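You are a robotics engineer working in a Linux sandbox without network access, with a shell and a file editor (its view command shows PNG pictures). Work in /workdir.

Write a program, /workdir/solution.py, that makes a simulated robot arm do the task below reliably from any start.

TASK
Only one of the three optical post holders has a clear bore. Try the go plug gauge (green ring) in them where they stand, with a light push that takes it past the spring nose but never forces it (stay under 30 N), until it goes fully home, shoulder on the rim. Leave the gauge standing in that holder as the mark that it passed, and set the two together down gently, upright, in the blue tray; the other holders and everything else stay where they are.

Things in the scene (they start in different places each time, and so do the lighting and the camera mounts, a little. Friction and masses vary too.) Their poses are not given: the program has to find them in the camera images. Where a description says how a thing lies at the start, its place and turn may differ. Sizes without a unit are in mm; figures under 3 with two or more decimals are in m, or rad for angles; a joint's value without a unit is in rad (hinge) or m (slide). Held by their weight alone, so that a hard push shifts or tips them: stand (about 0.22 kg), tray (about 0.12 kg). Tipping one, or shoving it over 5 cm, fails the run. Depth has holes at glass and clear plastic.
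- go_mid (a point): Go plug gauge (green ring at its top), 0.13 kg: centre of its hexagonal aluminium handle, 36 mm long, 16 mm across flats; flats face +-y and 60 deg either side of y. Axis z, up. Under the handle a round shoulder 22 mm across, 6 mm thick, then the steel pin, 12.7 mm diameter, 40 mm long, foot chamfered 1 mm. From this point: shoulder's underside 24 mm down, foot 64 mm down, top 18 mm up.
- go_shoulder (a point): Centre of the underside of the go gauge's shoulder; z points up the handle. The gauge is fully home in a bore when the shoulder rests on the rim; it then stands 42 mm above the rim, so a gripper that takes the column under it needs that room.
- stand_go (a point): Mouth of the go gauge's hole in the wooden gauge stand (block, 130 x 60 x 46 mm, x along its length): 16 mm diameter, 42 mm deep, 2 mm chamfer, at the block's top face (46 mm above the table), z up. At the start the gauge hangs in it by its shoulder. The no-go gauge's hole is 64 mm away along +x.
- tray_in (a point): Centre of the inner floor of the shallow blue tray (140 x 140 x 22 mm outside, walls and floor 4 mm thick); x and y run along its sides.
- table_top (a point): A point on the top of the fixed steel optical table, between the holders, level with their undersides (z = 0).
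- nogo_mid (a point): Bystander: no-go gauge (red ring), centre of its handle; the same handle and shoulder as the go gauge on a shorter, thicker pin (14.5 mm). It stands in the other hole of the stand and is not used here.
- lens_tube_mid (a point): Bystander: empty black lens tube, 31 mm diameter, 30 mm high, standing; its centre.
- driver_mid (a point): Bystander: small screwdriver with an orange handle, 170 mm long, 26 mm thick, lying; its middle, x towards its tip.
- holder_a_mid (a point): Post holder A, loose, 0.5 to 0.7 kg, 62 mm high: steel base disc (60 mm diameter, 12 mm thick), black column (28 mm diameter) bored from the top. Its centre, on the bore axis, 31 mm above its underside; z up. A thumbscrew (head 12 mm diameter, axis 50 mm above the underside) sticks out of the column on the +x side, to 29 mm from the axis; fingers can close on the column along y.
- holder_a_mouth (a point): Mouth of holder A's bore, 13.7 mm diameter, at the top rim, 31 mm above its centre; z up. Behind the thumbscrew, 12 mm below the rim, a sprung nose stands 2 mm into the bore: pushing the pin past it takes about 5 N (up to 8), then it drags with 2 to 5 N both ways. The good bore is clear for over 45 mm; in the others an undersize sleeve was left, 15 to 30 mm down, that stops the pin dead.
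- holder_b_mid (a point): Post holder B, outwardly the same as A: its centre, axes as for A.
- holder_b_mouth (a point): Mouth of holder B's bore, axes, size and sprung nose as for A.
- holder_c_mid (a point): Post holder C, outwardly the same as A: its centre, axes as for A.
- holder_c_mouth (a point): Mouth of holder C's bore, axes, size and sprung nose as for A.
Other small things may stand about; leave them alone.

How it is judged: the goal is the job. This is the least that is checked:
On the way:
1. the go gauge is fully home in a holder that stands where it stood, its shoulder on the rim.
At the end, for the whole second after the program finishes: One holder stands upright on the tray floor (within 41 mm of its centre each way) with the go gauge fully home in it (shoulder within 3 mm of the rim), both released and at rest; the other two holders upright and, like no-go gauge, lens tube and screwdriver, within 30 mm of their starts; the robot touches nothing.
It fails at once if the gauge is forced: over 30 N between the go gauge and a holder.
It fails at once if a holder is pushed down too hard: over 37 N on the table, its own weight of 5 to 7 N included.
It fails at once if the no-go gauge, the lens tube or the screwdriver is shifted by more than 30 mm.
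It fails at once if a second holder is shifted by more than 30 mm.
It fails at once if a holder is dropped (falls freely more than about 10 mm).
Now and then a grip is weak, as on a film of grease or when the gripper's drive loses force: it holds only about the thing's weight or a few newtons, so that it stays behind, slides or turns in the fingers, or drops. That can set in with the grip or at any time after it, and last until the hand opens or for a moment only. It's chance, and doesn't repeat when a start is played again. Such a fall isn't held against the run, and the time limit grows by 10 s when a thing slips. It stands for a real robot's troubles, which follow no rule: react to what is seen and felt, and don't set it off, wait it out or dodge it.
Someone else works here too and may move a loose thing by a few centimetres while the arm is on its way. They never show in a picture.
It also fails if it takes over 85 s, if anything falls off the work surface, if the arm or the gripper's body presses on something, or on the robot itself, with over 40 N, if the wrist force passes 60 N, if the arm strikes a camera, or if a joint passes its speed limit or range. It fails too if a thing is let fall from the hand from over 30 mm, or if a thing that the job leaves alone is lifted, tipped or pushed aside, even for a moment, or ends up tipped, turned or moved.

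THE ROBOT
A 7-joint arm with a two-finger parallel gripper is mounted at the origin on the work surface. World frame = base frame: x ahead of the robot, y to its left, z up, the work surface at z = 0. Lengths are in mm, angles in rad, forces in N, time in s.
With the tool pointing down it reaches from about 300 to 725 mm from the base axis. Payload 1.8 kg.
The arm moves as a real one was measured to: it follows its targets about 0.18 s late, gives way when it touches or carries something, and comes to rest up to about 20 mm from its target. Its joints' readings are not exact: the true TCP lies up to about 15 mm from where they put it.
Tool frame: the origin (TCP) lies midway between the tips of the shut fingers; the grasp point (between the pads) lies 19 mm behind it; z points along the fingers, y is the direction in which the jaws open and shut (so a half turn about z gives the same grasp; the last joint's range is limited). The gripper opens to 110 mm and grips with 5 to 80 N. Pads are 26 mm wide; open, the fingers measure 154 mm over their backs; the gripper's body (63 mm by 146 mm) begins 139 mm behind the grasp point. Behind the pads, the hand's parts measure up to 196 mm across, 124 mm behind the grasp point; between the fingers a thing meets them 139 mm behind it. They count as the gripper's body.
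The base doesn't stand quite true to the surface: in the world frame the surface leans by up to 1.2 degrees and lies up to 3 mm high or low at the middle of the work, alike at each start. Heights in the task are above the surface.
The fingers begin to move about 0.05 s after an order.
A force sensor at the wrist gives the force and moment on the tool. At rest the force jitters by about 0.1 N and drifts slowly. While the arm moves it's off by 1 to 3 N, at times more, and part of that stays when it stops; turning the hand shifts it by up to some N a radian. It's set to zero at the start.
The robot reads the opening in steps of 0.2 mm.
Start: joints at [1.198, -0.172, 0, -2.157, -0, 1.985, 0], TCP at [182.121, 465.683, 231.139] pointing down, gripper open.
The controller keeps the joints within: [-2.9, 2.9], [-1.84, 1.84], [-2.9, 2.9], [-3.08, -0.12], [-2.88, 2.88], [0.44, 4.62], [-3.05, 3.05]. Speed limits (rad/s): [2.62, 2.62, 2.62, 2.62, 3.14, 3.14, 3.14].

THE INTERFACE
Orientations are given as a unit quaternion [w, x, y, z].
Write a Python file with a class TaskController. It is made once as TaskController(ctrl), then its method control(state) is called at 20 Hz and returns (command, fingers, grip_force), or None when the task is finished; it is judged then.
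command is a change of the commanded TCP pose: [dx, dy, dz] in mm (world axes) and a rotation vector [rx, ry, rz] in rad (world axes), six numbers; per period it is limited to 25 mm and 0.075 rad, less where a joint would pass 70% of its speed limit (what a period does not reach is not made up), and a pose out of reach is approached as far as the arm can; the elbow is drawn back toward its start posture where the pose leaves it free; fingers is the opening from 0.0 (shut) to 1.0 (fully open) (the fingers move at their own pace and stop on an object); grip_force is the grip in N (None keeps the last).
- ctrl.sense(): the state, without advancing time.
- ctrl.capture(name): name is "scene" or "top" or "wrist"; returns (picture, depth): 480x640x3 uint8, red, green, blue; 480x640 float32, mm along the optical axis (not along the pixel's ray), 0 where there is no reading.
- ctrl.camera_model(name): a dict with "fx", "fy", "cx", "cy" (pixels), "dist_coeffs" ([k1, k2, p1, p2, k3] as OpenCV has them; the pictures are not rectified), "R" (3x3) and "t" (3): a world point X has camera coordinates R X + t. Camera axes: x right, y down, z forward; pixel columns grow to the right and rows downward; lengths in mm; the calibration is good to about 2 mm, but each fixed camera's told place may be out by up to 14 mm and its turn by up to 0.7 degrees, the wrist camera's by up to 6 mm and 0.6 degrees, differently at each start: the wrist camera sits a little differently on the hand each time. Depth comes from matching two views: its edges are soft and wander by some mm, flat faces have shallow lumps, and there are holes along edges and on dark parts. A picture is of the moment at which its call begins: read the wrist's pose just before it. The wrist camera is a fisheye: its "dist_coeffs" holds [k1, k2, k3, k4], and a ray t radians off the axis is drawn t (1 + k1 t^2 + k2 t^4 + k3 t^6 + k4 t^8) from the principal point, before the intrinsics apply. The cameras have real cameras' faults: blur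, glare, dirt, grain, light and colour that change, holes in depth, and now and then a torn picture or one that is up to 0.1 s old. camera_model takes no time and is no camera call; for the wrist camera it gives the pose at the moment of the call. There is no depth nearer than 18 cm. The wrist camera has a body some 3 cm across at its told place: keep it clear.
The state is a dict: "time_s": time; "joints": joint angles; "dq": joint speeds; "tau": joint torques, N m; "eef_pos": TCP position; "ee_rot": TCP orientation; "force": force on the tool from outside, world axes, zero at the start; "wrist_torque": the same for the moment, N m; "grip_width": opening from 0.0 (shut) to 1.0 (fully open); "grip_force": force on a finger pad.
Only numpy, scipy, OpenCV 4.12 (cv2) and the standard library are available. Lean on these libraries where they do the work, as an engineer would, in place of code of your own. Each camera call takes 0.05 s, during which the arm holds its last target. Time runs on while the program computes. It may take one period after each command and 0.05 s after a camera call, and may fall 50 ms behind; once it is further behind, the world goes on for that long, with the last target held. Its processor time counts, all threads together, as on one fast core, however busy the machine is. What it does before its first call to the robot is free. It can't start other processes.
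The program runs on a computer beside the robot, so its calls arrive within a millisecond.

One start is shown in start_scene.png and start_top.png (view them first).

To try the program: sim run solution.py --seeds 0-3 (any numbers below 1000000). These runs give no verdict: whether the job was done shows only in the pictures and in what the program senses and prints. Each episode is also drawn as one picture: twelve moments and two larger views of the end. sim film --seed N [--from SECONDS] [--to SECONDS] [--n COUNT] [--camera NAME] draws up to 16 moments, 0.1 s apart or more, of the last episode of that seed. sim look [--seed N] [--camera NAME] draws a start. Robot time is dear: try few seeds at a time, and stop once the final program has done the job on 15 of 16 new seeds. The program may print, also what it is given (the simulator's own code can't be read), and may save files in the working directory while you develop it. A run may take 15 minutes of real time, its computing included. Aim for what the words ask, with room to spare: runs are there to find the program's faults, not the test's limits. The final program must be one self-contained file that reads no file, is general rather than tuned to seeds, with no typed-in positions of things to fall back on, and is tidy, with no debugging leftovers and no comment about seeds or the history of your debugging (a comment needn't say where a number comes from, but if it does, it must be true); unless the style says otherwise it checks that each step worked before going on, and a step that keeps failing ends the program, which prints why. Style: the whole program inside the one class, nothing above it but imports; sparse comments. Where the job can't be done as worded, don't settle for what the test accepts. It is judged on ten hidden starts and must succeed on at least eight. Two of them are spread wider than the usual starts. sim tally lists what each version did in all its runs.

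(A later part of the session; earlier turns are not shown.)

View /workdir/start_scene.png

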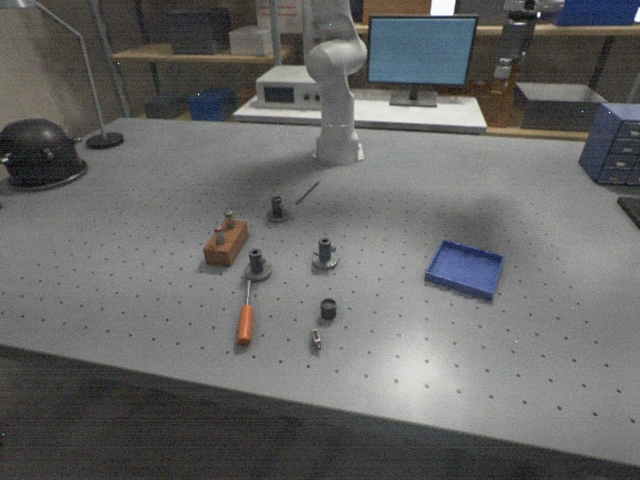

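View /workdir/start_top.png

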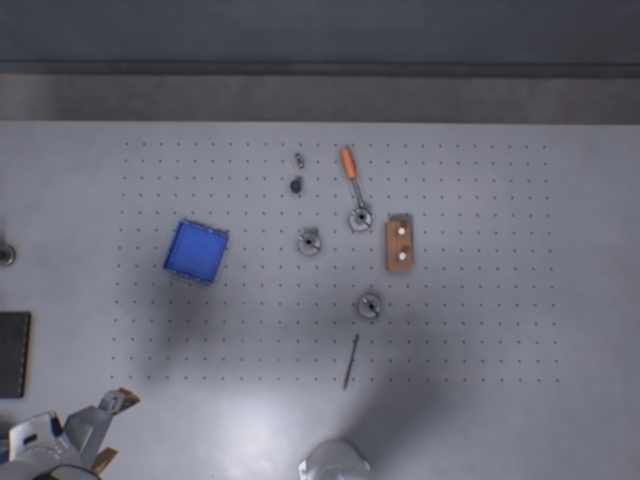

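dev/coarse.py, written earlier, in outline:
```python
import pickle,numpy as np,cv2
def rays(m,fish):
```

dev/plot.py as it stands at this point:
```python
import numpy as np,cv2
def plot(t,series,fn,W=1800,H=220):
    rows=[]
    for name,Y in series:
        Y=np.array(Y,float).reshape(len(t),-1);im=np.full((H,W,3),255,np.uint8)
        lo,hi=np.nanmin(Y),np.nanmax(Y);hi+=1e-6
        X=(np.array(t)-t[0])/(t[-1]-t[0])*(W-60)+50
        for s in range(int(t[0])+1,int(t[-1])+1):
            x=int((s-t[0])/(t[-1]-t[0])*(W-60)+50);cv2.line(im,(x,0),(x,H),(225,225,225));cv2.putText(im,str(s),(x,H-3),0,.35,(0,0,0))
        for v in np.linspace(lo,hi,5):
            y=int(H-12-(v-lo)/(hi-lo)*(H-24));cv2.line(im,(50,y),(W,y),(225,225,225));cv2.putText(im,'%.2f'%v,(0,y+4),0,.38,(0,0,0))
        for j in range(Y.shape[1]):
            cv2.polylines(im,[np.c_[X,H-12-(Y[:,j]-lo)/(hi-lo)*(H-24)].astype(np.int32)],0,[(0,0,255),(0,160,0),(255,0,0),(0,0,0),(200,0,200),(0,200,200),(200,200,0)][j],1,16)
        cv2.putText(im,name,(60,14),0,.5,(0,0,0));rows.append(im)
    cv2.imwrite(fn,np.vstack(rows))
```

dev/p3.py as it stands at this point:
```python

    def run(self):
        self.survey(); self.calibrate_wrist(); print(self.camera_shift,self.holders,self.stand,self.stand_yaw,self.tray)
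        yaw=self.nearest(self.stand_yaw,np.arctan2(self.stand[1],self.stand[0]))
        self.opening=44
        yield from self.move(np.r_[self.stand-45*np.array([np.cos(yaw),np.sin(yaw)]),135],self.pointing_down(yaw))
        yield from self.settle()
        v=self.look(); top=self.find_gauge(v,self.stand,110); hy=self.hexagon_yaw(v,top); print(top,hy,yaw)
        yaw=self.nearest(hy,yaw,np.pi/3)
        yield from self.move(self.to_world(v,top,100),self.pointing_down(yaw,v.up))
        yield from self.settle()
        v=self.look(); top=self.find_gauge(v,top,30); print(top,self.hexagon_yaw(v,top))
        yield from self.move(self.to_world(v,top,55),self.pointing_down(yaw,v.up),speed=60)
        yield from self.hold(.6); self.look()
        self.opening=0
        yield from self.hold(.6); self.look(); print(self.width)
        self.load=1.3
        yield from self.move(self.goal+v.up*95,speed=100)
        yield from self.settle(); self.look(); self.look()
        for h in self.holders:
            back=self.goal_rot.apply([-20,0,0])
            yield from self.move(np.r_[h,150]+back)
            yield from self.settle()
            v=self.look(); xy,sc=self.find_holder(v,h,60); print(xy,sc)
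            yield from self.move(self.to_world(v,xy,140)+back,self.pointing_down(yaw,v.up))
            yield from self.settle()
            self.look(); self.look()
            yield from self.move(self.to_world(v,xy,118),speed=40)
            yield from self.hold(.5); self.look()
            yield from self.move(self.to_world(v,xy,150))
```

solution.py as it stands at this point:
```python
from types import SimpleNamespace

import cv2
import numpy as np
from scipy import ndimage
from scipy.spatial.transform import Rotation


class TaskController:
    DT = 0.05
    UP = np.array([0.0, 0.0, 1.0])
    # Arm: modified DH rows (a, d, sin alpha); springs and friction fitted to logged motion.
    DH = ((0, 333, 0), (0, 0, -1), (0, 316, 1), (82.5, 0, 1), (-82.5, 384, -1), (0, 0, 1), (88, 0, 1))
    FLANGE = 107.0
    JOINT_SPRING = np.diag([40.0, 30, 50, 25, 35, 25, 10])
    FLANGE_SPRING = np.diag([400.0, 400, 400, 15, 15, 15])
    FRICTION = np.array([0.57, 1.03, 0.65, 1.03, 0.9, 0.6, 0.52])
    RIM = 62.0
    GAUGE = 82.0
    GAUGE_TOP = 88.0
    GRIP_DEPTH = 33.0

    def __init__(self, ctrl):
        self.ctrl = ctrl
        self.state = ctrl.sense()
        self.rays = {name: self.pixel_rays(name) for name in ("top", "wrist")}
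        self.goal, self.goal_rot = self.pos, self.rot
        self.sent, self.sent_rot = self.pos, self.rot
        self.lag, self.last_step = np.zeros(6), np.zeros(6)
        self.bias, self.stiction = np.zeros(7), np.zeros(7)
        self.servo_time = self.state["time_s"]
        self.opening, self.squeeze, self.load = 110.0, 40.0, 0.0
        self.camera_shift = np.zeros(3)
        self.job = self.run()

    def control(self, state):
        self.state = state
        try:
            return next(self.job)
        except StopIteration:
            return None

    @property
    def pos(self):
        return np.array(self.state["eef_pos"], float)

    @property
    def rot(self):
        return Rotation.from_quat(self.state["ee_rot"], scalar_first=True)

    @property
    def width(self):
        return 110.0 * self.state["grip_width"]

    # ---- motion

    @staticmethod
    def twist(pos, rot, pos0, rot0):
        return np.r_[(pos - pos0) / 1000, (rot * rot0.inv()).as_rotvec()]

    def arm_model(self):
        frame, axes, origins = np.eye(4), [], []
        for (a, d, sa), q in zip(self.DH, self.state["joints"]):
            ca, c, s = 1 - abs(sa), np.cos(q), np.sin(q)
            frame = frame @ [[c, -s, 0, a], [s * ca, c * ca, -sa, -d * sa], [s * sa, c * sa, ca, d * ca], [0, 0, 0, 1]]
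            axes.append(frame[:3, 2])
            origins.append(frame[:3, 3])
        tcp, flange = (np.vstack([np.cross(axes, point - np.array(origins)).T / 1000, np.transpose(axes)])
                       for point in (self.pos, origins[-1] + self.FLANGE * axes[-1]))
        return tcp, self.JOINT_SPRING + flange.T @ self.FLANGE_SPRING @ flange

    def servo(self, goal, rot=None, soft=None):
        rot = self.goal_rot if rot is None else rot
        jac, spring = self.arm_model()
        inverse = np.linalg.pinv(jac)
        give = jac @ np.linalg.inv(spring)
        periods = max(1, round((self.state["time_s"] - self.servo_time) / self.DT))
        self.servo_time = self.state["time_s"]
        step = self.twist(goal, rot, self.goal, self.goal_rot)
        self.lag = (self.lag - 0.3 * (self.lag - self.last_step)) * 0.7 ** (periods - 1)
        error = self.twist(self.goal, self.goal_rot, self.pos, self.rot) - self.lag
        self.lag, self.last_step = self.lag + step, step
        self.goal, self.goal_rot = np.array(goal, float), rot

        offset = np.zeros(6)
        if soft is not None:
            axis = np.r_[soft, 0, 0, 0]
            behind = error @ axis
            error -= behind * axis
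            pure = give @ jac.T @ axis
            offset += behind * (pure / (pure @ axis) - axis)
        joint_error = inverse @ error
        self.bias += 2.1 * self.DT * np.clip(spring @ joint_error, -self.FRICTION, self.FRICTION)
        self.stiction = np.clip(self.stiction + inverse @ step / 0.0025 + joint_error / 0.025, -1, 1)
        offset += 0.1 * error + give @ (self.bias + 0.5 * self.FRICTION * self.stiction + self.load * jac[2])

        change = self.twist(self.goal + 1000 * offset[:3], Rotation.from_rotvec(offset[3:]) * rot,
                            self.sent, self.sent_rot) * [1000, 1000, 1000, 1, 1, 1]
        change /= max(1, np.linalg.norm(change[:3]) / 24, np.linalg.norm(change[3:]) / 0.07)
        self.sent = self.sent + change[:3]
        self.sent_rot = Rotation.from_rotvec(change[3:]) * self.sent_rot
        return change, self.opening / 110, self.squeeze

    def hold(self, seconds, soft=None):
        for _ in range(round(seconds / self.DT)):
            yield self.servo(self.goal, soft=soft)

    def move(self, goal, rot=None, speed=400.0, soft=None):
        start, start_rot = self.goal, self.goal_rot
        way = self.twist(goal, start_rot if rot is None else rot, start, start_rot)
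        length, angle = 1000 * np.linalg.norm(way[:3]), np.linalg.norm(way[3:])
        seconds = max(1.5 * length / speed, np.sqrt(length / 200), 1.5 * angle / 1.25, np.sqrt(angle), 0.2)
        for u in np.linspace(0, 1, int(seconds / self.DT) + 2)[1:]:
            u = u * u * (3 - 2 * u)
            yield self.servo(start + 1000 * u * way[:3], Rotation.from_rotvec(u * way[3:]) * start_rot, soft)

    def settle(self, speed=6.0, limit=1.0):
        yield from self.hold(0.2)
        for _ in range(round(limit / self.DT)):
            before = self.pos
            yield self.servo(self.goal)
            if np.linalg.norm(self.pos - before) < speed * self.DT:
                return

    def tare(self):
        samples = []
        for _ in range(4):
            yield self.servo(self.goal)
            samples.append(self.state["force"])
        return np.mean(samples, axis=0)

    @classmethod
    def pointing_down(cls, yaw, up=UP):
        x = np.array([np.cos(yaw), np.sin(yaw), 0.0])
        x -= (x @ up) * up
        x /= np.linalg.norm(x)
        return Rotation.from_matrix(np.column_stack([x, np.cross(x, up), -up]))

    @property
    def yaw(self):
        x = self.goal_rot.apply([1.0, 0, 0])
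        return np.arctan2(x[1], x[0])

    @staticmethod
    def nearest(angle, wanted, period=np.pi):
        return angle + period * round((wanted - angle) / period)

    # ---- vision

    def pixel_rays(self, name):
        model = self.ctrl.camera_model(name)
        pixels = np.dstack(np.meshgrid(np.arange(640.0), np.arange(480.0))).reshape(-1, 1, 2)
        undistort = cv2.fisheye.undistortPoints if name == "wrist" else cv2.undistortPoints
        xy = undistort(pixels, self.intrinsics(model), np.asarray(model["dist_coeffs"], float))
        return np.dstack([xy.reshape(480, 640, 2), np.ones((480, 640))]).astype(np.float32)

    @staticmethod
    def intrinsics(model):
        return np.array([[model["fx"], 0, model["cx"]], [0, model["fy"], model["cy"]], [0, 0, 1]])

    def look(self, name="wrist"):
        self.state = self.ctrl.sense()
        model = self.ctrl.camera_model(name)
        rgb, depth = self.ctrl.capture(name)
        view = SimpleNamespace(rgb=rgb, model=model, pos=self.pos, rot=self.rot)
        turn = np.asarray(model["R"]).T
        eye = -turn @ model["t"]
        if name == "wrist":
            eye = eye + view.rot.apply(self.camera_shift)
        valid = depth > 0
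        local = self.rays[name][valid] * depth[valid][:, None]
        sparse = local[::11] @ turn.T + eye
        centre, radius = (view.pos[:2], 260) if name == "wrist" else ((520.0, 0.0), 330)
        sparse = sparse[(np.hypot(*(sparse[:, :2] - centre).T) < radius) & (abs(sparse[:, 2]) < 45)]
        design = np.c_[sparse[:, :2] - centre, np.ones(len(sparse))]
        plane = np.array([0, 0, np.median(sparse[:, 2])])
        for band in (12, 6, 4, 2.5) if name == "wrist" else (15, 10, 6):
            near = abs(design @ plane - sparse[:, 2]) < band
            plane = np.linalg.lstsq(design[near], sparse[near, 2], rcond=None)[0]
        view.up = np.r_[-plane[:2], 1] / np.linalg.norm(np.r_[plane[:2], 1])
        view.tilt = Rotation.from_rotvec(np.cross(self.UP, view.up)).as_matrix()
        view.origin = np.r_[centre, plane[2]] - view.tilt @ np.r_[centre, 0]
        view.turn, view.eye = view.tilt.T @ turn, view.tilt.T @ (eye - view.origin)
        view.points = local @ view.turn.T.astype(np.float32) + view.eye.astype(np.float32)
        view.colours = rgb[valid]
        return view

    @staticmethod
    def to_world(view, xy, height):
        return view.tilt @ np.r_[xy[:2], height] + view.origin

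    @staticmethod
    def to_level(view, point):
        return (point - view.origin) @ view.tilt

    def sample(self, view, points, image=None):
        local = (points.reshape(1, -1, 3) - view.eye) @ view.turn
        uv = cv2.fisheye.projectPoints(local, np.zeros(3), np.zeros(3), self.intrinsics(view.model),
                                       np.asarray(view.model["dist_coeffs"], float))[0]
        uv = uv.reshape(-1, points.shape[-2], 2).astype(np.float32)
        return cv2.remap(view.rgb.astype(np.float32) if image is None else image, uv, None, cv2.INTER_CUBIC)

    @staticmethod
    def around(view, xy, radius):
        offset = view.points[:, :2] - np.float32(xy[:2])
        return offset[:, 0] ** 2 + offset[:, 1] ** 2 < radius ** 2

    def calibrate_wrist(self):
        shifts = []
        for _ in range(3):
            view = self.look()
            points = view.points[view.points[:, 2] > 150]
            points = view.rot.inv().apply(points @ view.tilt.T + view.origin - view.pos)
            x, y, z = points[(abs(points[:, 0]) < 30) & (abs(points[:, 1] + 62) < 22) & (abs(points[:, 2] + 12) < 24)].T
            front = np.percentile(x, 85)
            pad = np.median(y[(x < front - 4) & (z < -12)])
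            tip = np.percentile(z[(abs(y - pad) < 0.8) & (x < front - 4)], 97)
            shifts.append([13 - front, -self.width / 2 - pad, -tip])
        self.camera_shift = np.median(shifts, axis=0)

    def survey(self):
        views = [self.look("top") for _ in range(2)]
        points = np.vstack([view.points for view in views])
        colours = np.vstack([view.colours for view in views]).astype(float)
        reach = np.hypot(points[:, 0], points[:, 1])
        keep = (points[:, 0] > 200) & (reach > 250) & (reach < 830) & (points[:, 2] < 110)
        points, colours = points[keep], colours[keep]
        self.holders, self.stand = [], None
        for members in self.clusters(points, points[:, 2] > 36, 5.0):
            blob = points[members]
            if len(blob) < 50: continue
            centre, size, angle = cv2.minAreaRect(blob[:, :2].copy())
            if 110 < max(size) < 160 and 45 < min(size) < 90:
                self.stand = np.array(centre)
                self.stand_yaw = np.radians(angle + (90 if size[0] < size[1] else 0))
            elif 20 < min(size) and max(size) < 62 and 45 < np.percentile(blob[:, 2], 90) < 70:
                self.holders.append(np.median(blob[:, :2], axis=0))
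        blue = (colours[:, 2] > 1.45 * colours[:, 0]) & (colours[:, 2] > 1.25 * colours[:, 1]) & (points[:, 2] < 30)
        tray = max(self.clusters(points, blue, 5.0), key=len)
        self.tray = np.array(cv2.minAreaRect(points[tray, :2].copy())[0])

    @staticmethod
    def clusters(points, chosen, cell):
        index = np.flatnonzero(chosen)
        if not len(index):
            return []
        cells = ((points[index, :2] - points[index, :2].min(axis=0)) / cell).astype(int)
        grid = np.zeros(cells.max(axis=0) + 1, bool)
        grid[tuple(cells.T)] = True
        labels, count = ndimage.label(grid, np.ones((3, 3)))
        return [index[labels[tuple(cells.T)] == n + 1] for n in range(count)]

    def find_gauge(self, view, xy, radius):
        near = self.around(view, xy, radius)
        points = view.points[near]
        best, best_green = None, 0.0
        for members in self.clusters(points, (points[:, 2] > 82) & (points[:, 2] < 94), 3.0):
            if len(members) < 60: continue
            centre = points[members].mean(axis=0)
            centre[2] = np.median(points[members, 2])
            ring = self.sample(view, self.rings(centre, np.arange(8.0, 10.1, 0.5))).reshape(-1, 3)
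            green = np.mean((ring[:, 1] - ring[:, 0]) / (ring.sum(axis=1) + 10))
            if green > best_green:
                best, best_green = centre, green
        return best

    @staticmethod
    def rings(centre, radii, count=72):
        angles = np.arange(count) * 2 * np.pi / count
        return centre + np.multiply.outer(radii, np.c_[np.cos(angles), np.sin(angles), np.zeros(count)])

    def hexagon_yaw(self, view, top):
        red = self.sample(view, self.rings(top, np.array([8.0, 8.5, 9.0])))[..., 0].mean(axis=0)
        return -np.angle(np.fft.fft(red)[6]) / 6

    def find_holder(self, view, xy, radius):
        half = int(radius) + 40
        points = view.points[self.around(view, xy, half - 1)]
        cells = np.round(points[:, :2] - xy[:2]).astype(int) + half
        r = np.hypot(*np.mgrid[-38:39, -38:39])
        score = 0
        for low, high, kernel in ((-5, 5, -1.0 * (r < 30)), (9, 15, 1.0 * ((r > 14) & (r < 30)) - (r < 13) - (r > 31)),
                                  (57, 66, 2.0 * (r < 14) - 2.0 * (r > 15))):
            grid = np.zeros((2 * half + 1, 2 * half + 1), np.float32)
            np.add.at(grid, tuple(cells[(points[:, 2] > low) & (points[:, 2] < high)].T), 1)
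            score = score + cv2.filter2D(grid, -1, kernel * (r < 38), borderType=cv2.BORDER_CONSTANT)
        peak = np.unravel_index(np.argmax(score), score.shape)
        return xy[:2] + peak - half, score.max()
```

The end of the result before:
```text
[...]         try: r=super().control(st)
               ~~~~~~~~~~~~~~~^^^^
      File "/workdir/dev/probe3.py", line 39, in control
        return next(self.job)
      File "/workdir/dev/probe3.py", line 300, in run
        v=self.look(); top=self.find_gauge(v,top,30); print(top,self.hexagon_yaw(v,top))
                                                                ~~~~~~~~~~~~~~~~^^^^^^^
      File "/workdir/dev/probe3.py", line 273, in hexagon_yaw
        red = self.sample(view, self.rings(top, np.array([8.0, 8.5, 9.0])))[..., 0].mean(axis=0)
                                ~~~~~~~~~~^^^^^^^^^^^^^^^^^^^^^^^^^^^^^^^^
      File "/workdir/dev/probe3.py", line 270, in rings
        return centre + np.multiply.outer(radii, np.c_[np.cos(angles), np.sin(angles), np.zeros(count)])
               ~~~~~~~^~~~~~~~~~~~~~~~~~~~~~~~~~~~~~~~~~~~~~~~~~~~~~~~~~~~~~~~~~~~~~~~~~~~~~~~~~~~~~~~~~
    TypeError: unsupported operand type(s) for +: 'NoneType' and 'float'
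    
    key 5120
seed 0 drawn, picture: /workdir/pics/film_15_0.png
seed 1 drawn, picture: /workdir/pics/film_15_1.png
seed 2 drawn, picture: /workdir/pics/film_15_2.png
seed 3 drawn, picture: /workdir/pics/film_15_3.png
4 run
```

```bash
cd /workdir; cat > dev/rep.py <<'E'
import pickle,sys,numpy as np,cv2,importlib.util
sys.path.insert(0,'/workdir')
from solution import TaskController as T
np.set_printoptions(precision=2,suppress=True,linewidth=170)
_rays={}
class Fake:
    def __init__(s,fr): s.fr=fr;s.f=fr[0]
    def sense(s): return s.f['st']
    def camera_model(s,n): return s.f['m'] if s.f['name']==n else next(f['m'] for f in s.fr if f['name']==n)
    def capture(s,n): return s.f['rgb'],s.f['depth']
def load(key):
    log,fr=pickle.load(open(f'/workdir/data/run_{key}.pkl','rb'));c=T(Fake(fr));return c,log,fr
def view(c,f):
    c.ctrl.f=f;c.camera_shift=f['shift'];return c.look(f['name'])
def crop(f,u=305,v=280,h=40,z=6):
    im=f['rgb'][v-h:v+h,u-h:u+h,::-1];return cv2.resize(cv2.convertScaleAbs(im,alpha=110/im.mean()),None,fx=z,fy=z,interpolation=0)
def hcrop(c,f,u=305,v=280,h=40,z=6,lo=-10,hi=120):
    w=view(c,f);H=np.zeros((480,640));H[f['depth']>0]=w.points[:,2]
    im=cv2.applyColorMap(np.clip((H-lo)/(hi-lo)*255,0,255).astype(np.uint8),cv2.COLORMAP_TURBO);im[f['depth']==0]=0
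    return cv2.resize(im[v-h:v+h,u-h:u+h],None,fx=z,fy=z,interpolation=0)
E
cat > dev/v5.py <<'E'
from rep import *
a=[]
for k in (7975,7528,1578,5120):
    c,log,fr=load(k);f=fr[-1];print(f['st']['eef_pos'],log[-1][1]);a.append(np.vstack([crop(f,h=80,z=3),hcrop(c,f,h=80,z=3)]))
cv2.imwrite('pics/b.png',np.hstack(a))
E
python3 dev/v5.py
```

View /workdir/pics/b.png

```text
Traceback (most recent call last):
  File "/workdir/dev/v5.py", line 4, in <module>
    c,log,fr=load(k);f=fr[-1];print(f['st']['eef_pos'],log[-1][1]);a.append(np.vstack([crop(f,h=80,z=3),hcrop(c,f,h=80,z=3)]))
             ~~~~^^^
  File "/workdir/dev/rep.py", line 12, in load
    log,fr=pickle.load(open(f'/workdir/data/run_{key}.pkl','rb'));c=T(Fake(fr));return c,log,fr
                                                                    ~^^^^^^^^^^
  File "/workdir/solution.py", line 34, in __init__
    self.job = self.run()
               ^^^^^^^^
AttributeError: 'TaskController' object has no attribute 'run'
```

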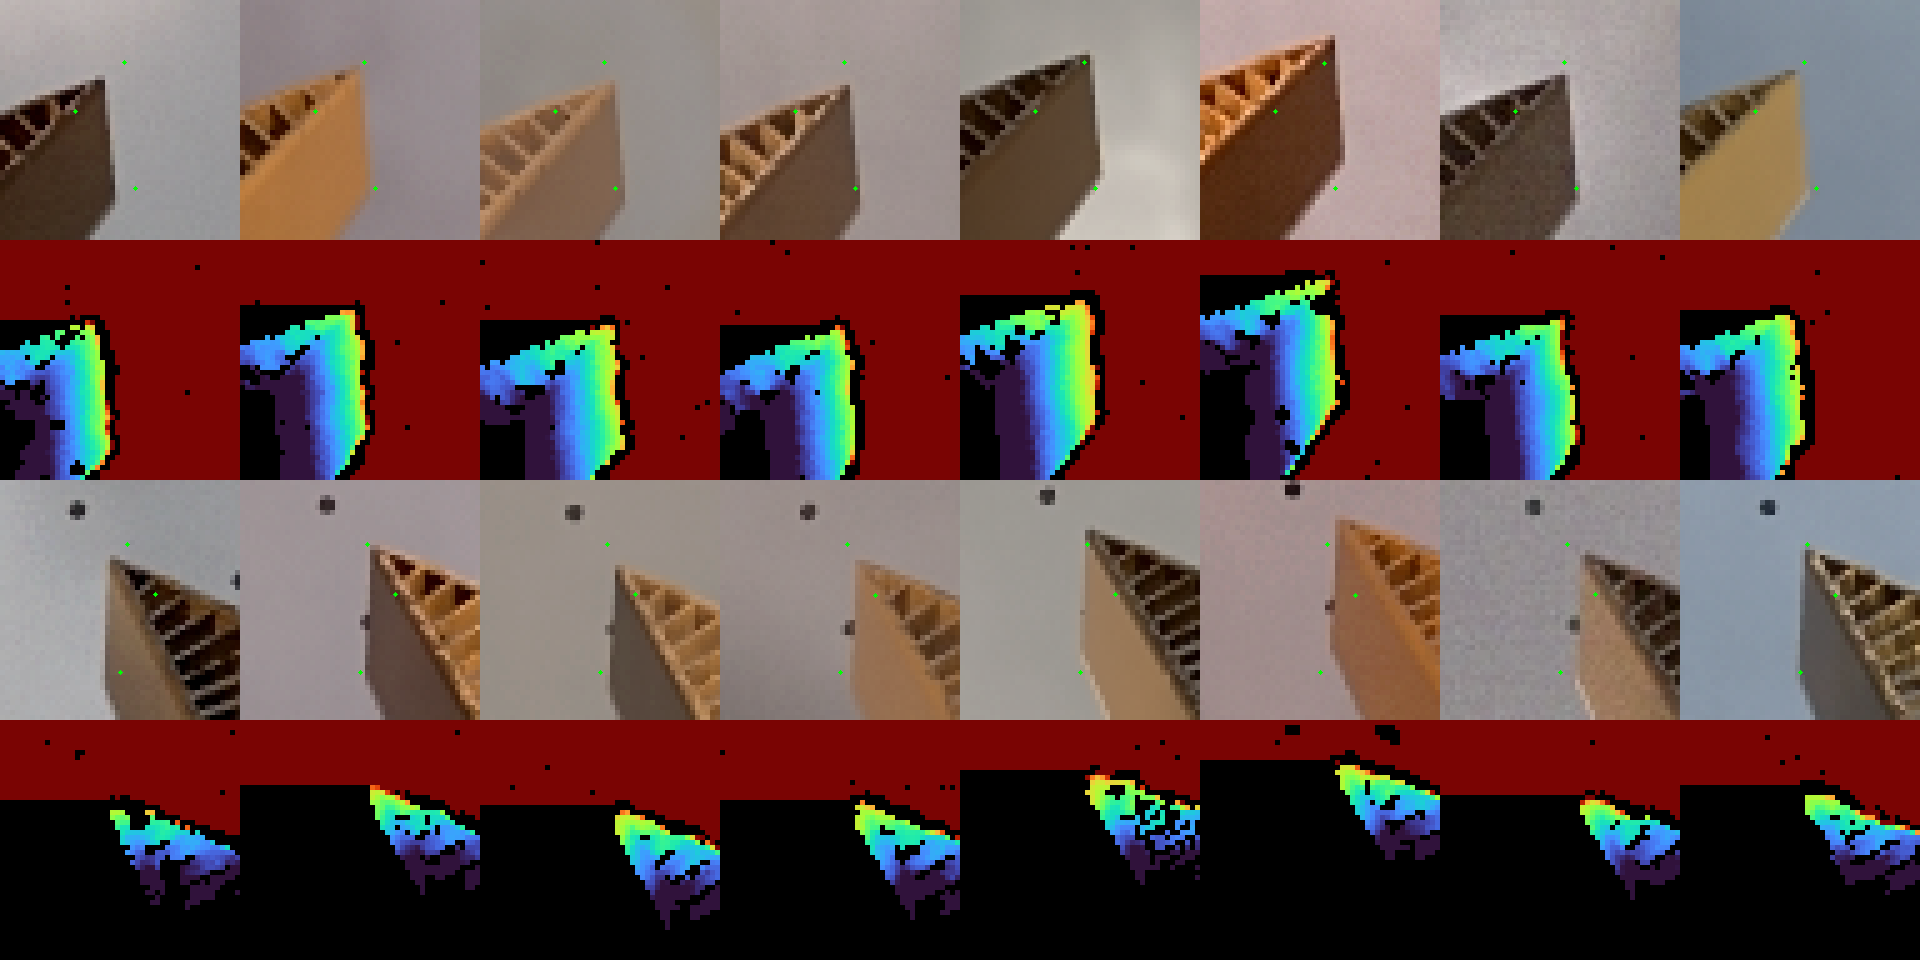

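```bash
cd /workdir; sed -i 's/^_rays={}/T.run=lambda s:None/' dev/rep.py; python3 dev/v5.py
```

View /workdir/pics/b.png

```text
[ 542.25 -370.5   134.5 ] [ 540.64 -369.55  135.  ]
[600.63 390.07  96.21] [601.01 389.71  95.84]
[ 465.86 -378.89  134.68] [ 463.9  -377.84  135.  ]
[528.2  255.13  95.54] [524.77 252.36  96.4 ]
```

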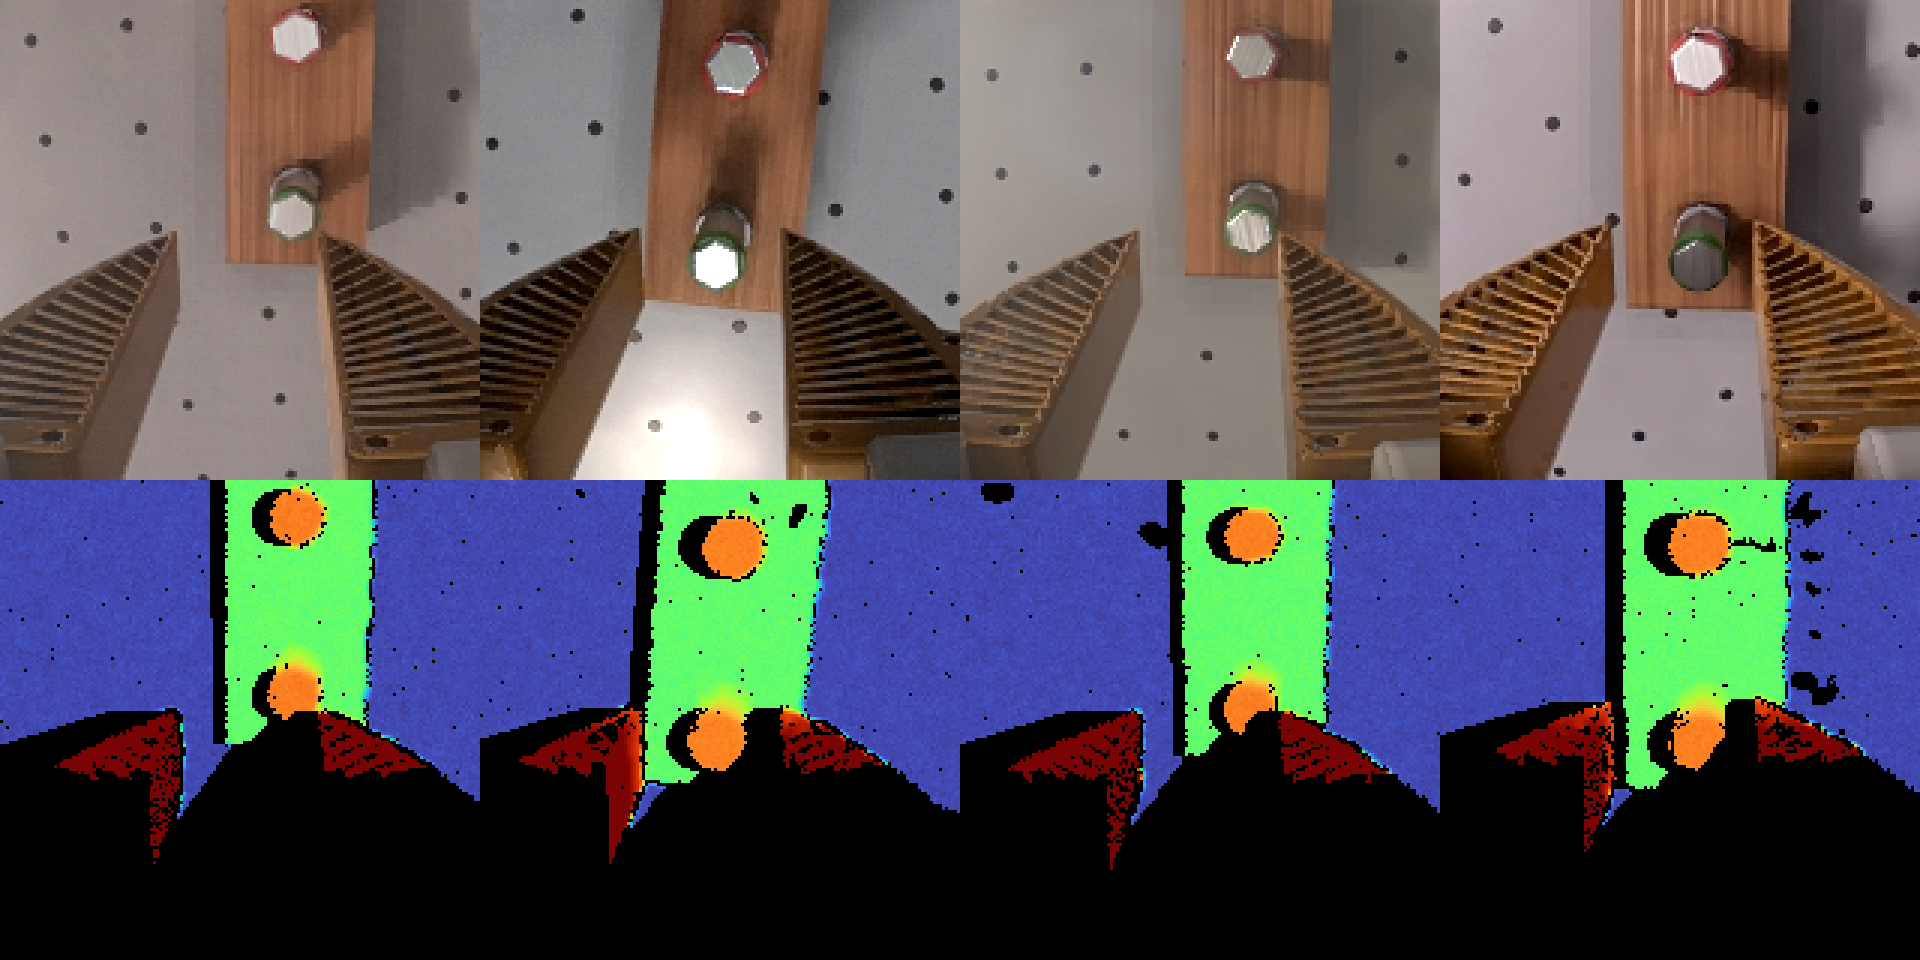

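```bash
cd /workdir; cat > dev/v4.py <<'E'
import pickle,numpy as np,cv2
from coarse import rays
from scipy.spatial.transform import Rotation as Ro
np.set_printoptions(precision=2,suppress=True)
a=[];RY=None
for k in range(8):
    d=pickle.load(open(f'data/start{k}.pkl','rb'));st=d['st'];I=np.full((900,240,3),255,np.uint8)
    for m,im,dp in d['wrist']:
        if RY is None: RY=rays(m,1)
        R=Ro.from_quat(st['ee_rot'],scalar_first=True).as_matrix()
        P=((RY*dp[...,None]-m['t'])@m['R']-st['eef_pos'])@R
        x,y,z=P[(dp>0)&(abs(P[...,2]+10)<35)&(abs(P[...,1]+62)<22)&(abs(P[...,0])<30)].T
        fr=np.percentile(x,85);pad=np.median(y[(x<fr-4)&(z<-12)])
        for xx,yy,zz in zip(x,y,z):
            cv2.circle(I,(int((yy+75)*8),int((zz+45)*7)),1,(0,0,255) if xx<fr-4 else (255,0,0),-1)
            cv2.circle(I,(int((xx+22)*5.5),int((zz+45)*7+450)),1,(0,0,255) if xx<fr-4 else (255,0,0),-1)
    cv2.line(I,(0,315),(240,315),0);cv2.line(I,(0,765),(240,765),0);cv2.line(I,(160,0),(160,450),0)
    a.append(I)
cv2.imwrite('pics/b.png',np.hstack(a))
E
python3 dev/v4.py
```

View /workdir/pics/b.png

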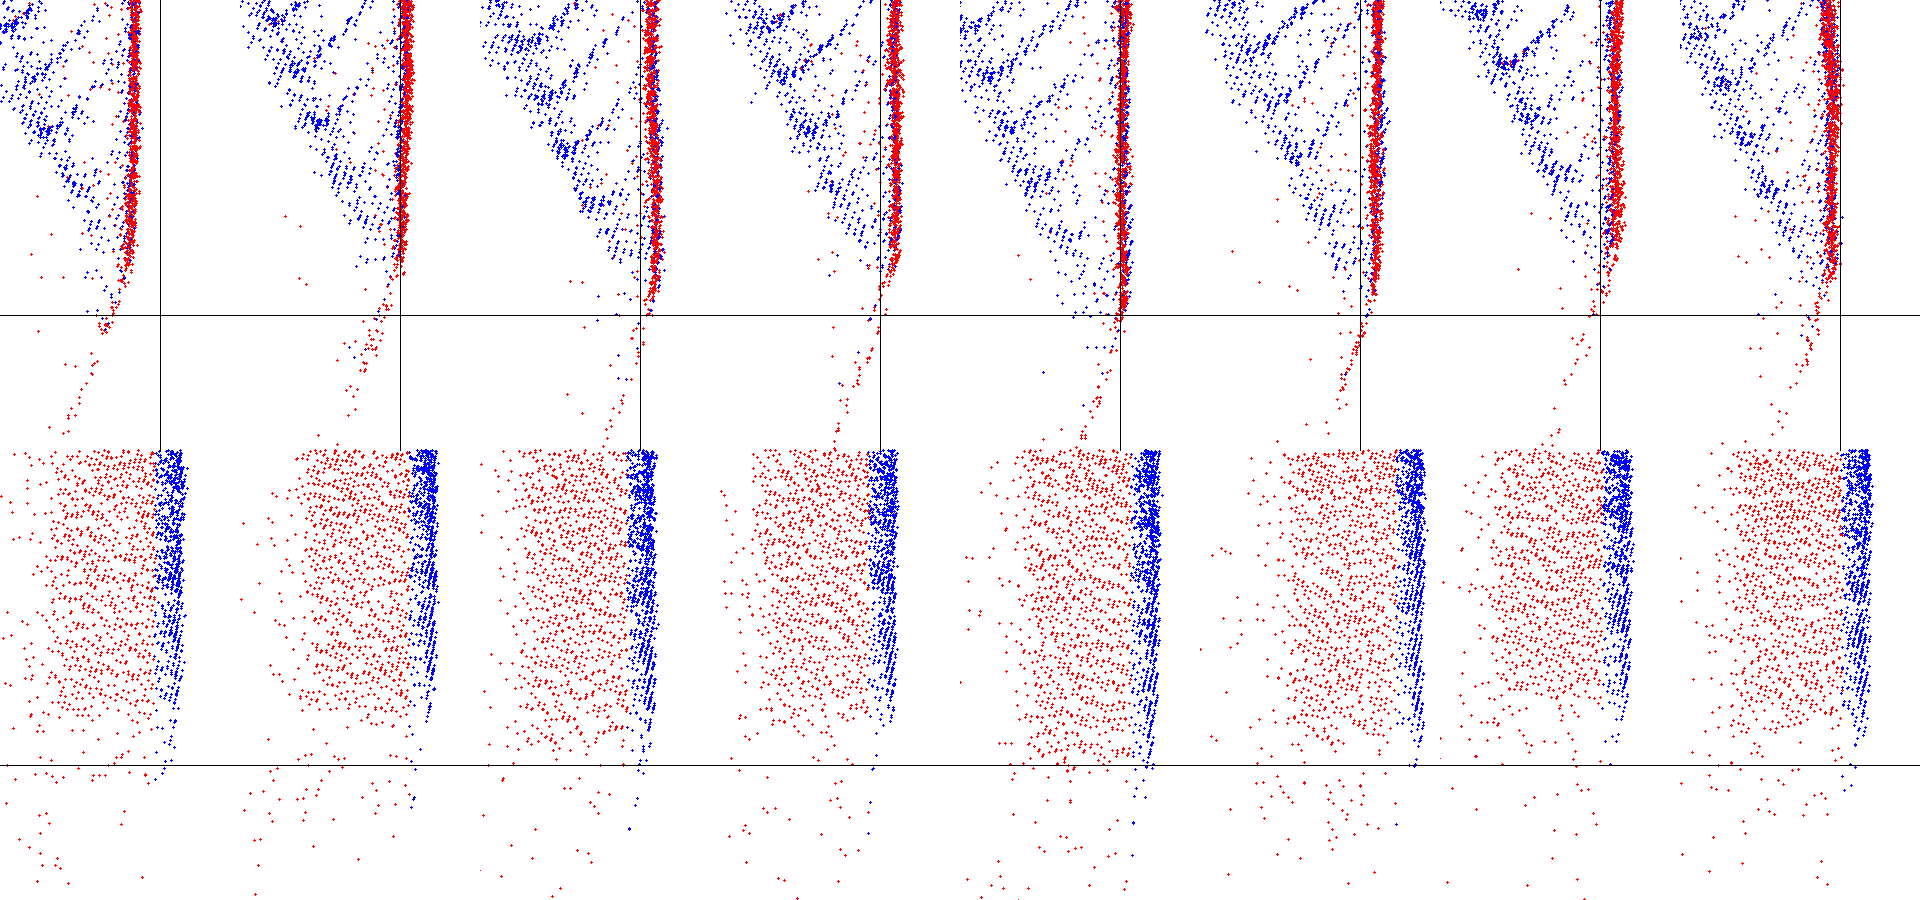

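```bash
cd /workdir; python3 - <<'E'
s=open('solution.py').read()
s=s.replace("-self.width / 2 - pad, -tip]","-self.width / 2 - pad, -6.5 - tip]")
s=s.replace("""        view.colours = rgb[valid]
""","""        view.colours = rgb[valid]
        view.white = np.median(view.colours[::23][abs(view.points[::23, 2]) < 4], axis=0) + 1
""")
s=s.replace("""8.0, 10.1, 0.5))).reshape(-1, 3)
            green = np.mean((ring[:, 1] - ring[:, 0]) / (ring.sum(axis=1) + 10))
""","""8.0, 10.1, 0.5))).reshape(-1, 3) / view.white
            green = np.percentile((ring[:, 1] - ring[:, 0]) / (ring.sum(axis=1) + 0.2), 75)
            print(centre,green,len(members))
""")
open('solution.py','w').write(s)
s=open('dev/p3.py').read()
s=s.replace("self.opening=44","self.opening=70").replace("-45*","-60*").replace("v,top,100),","v,top,102)+self.goal_rot.apply([-15,0,0]),")
s=s.replace("        yield from self.move(self.to_world(v,top,55)","        self.opening=44\n        yield from self.move(self.to_world(v,top,96),speed=60)\n        yield from self.move(self.to_world(v,top,57)").replace("h,150]","h,155]")
open('dev/p3.py','w').write(s)
E
cat solution.py dev/p3.py dev/wrap.py > dev/probe3.py; sim run dev/probe3.py --seeds 0-3
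```

```text
seed 0: ran (27.9 s, 0.05 s of it while the program computed)
  peaks (forces smoothed over 0.04 s; joint_speed as a share of its limit): {'wrist_N': 2.22, 'joint_speed': 0.38}
  printed:
    [ 4.02063707 -1.73460286  0.86650221] [array([438.44183 ,  32.745285], dtype=float32), array([549.84186, 124.07799], dtype=float32), array([ 678.24365, -111.3319 ], dtype=float32)] [ 585.38146973 -376.1506958 ] 3.019536918196208 [451.09020996 242.18276978]
    [ 547.1116  -387.26178   87.83406] 0.007808453370837895 222
    [ 610.0507  -395.18082   87.96332] -0.09490050056489827 237
    [ 547.1116  -387.26178   87.83406] -0.19849527 -0.12205573539358516
    [ 548.5739  -387.37146   87.75995] 0.0035223543419022015 266
    [ 548.5739  -387.37146   87.75995] -0.19105576
    13.438914027149321
    [435.4418335   19.74528503] 968.0
    [548.84185791 110.07798767] 897.0
    [ 677.24365234 -134.33190155] 941.0
    key 7975
seed 1: ran (25.81 s, 0.06 s of it while the program computed)
  peaks (forces smoothed over 0.04 s; joint_speed as a share of its limit): {'wrist_N': 2.37, 'joint_speed': 0.5}
  printed:
    [2.96269497 3.55534006 2.55494287] [array([446.49408 ,  48.028404], dtype=float32), array([555.0302 , 113.44587], dtype=float32), array([676.427  , 126.19044], dtype=float32)] [607.47216797 408.73989868] 2.854561146042688 [ 429.5123291  -425.59753418]
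    [602.8674   388.5153    87.328674] 0.04445762379637234 202
    [663.65985 374.26062  87.17233] -0.16187057983122816 218
    [602.8674   388.5153    87.328674] -0.15811014 -0.28703150754710505
    [601.65326 387.53763  87.34454] 0.040526509831435145 246
    [601.65326 387.53763  87.34454] -0.09265383
    13.438914027149321
    [463.49407959  26.02840424] 978.0
    [574.0302124   83.44586945] 975.0
    [700.42700195 101.19043732] 966.0
    key 7528
seed 2: ran (27.51 s, 0.06 s of it while the program computed)
  peaks (forces smoothed over 0.04 s; joint_speed as a share of its limit): {'wrist_N': 2.25, 'joint_speed': 0.36}
  printed:
    [ 4.30780505 -1.78519779 -1.77289969] [array([390.58008, 220.3374 ], dtype=float32), array([461.27222 ,  34.192173], dtype=float32), array([ 527.66626 , -114.718216], dtype=float32)] [ 508.84112549 -380.11477661] 3.09098526918529 [531.13342285 409.23971558]
    [ 465.9182  -395.00558   87.45175] 0.032734517381701 229
    [ 528.66223 -398.07318   87.42346] -0.08540662853668382 215
    [ 465.9182  -395.00558   87.45175] 0.15321268 -0.050607384404503186
    [ 467.03516 -393.83478   87.4684 ] 0.03338512455723998 259
    [ 467.03516 -393.83478   87.4684 ] 0.15680803
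    13.438914027149321
    [394.58007812 211.33740234] 1048.0
    [463.2722168  20.192173 ] 1030.0
    [ 519.66625977 -124.71821594] 924.0
    key 1578
seed 3: ran (25.95 s, 0.05 s of it while the program computed)
  peaks (forces smoothed over 0.04 s; joint_speed as a share of its limit): {'wrist_N': 2.24, 'joint_speed': 0.24}; upsets: ['tray was moved 25 mm at 10.2 s']
  printed:
    [ 0.16349024 -0.41775893  2.420095  ] [array([ 491.77505, -230.64267], dtype=float32), array([ 612.5853 , -154.55266], dtype=float32), array([648.28174 ,  47.537426], dtype=float32)] [539.09814453 234.21028137] 2.599968605048429 [ 417.1696167  -384.71447754]
    [526.345    251.46794   87.558655] 0.0625086976543373 214
    [580.03723 219.68068  87.62132] -0.12682781167381338 212
    [526.345    251.46794   87.558655] -0.48673305 -0.5416240485413639
    [525.44025  251.48486   87.663605] 0.08236185640292035 271
    [525.44025  251.48486   87.663605] -0.49988976
    13.438914027149321
    [ 493.77505493 -230.64266968] 946.0
    [ 612.58532715 -155.55265808] 983.0
    [654.28173828  42.53742599] 1011.0
    key 5120
seed 0 drawn, picture: /workdir/pics/film_19_0.png
seed 1 drawn, picture: /workdir/pics/film_19_1.png
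seed 2 drawn, picture: /workdir/pics/film_19_2.png
seed 3 drawn, picture: /workdir/pics/film_19_3.png
4 run
```

```bash
cd /workdir; cat > dev/v5.py <<'E'
from rep import *
a=[]
for k in (7975,7528,1578,5120):
    c,log,fr=load(k);a.append(np.hstack([crop(fr[i],u=302,v=280,h=30,z=5) for i in (7,8,9,12,14)]+[hcrop(c,fr[i],u=302,v=280,h=30,z=5,hi=200) for i in (9,)]))
cv2.imwrite('pics/b.png',np.vstack(a))
from plot import plot
t=[l[0]['time_s'] for l in log]
plot(t,[('err',np.clip([l[0]['eef_pos']-l[1] for l in log],-4,4)),('F',[l[0]['force'] for l in log]),('T',[l[0]['wrist_torque'] for l in log]),('w',[[l[0]['grip_width']*110,l[0]['grip_force']] for l in log])],'pics/a.png')
E
python3 dev/v5.py
```

View /workdir/pics/b.png

View /workdir/pics/a.png

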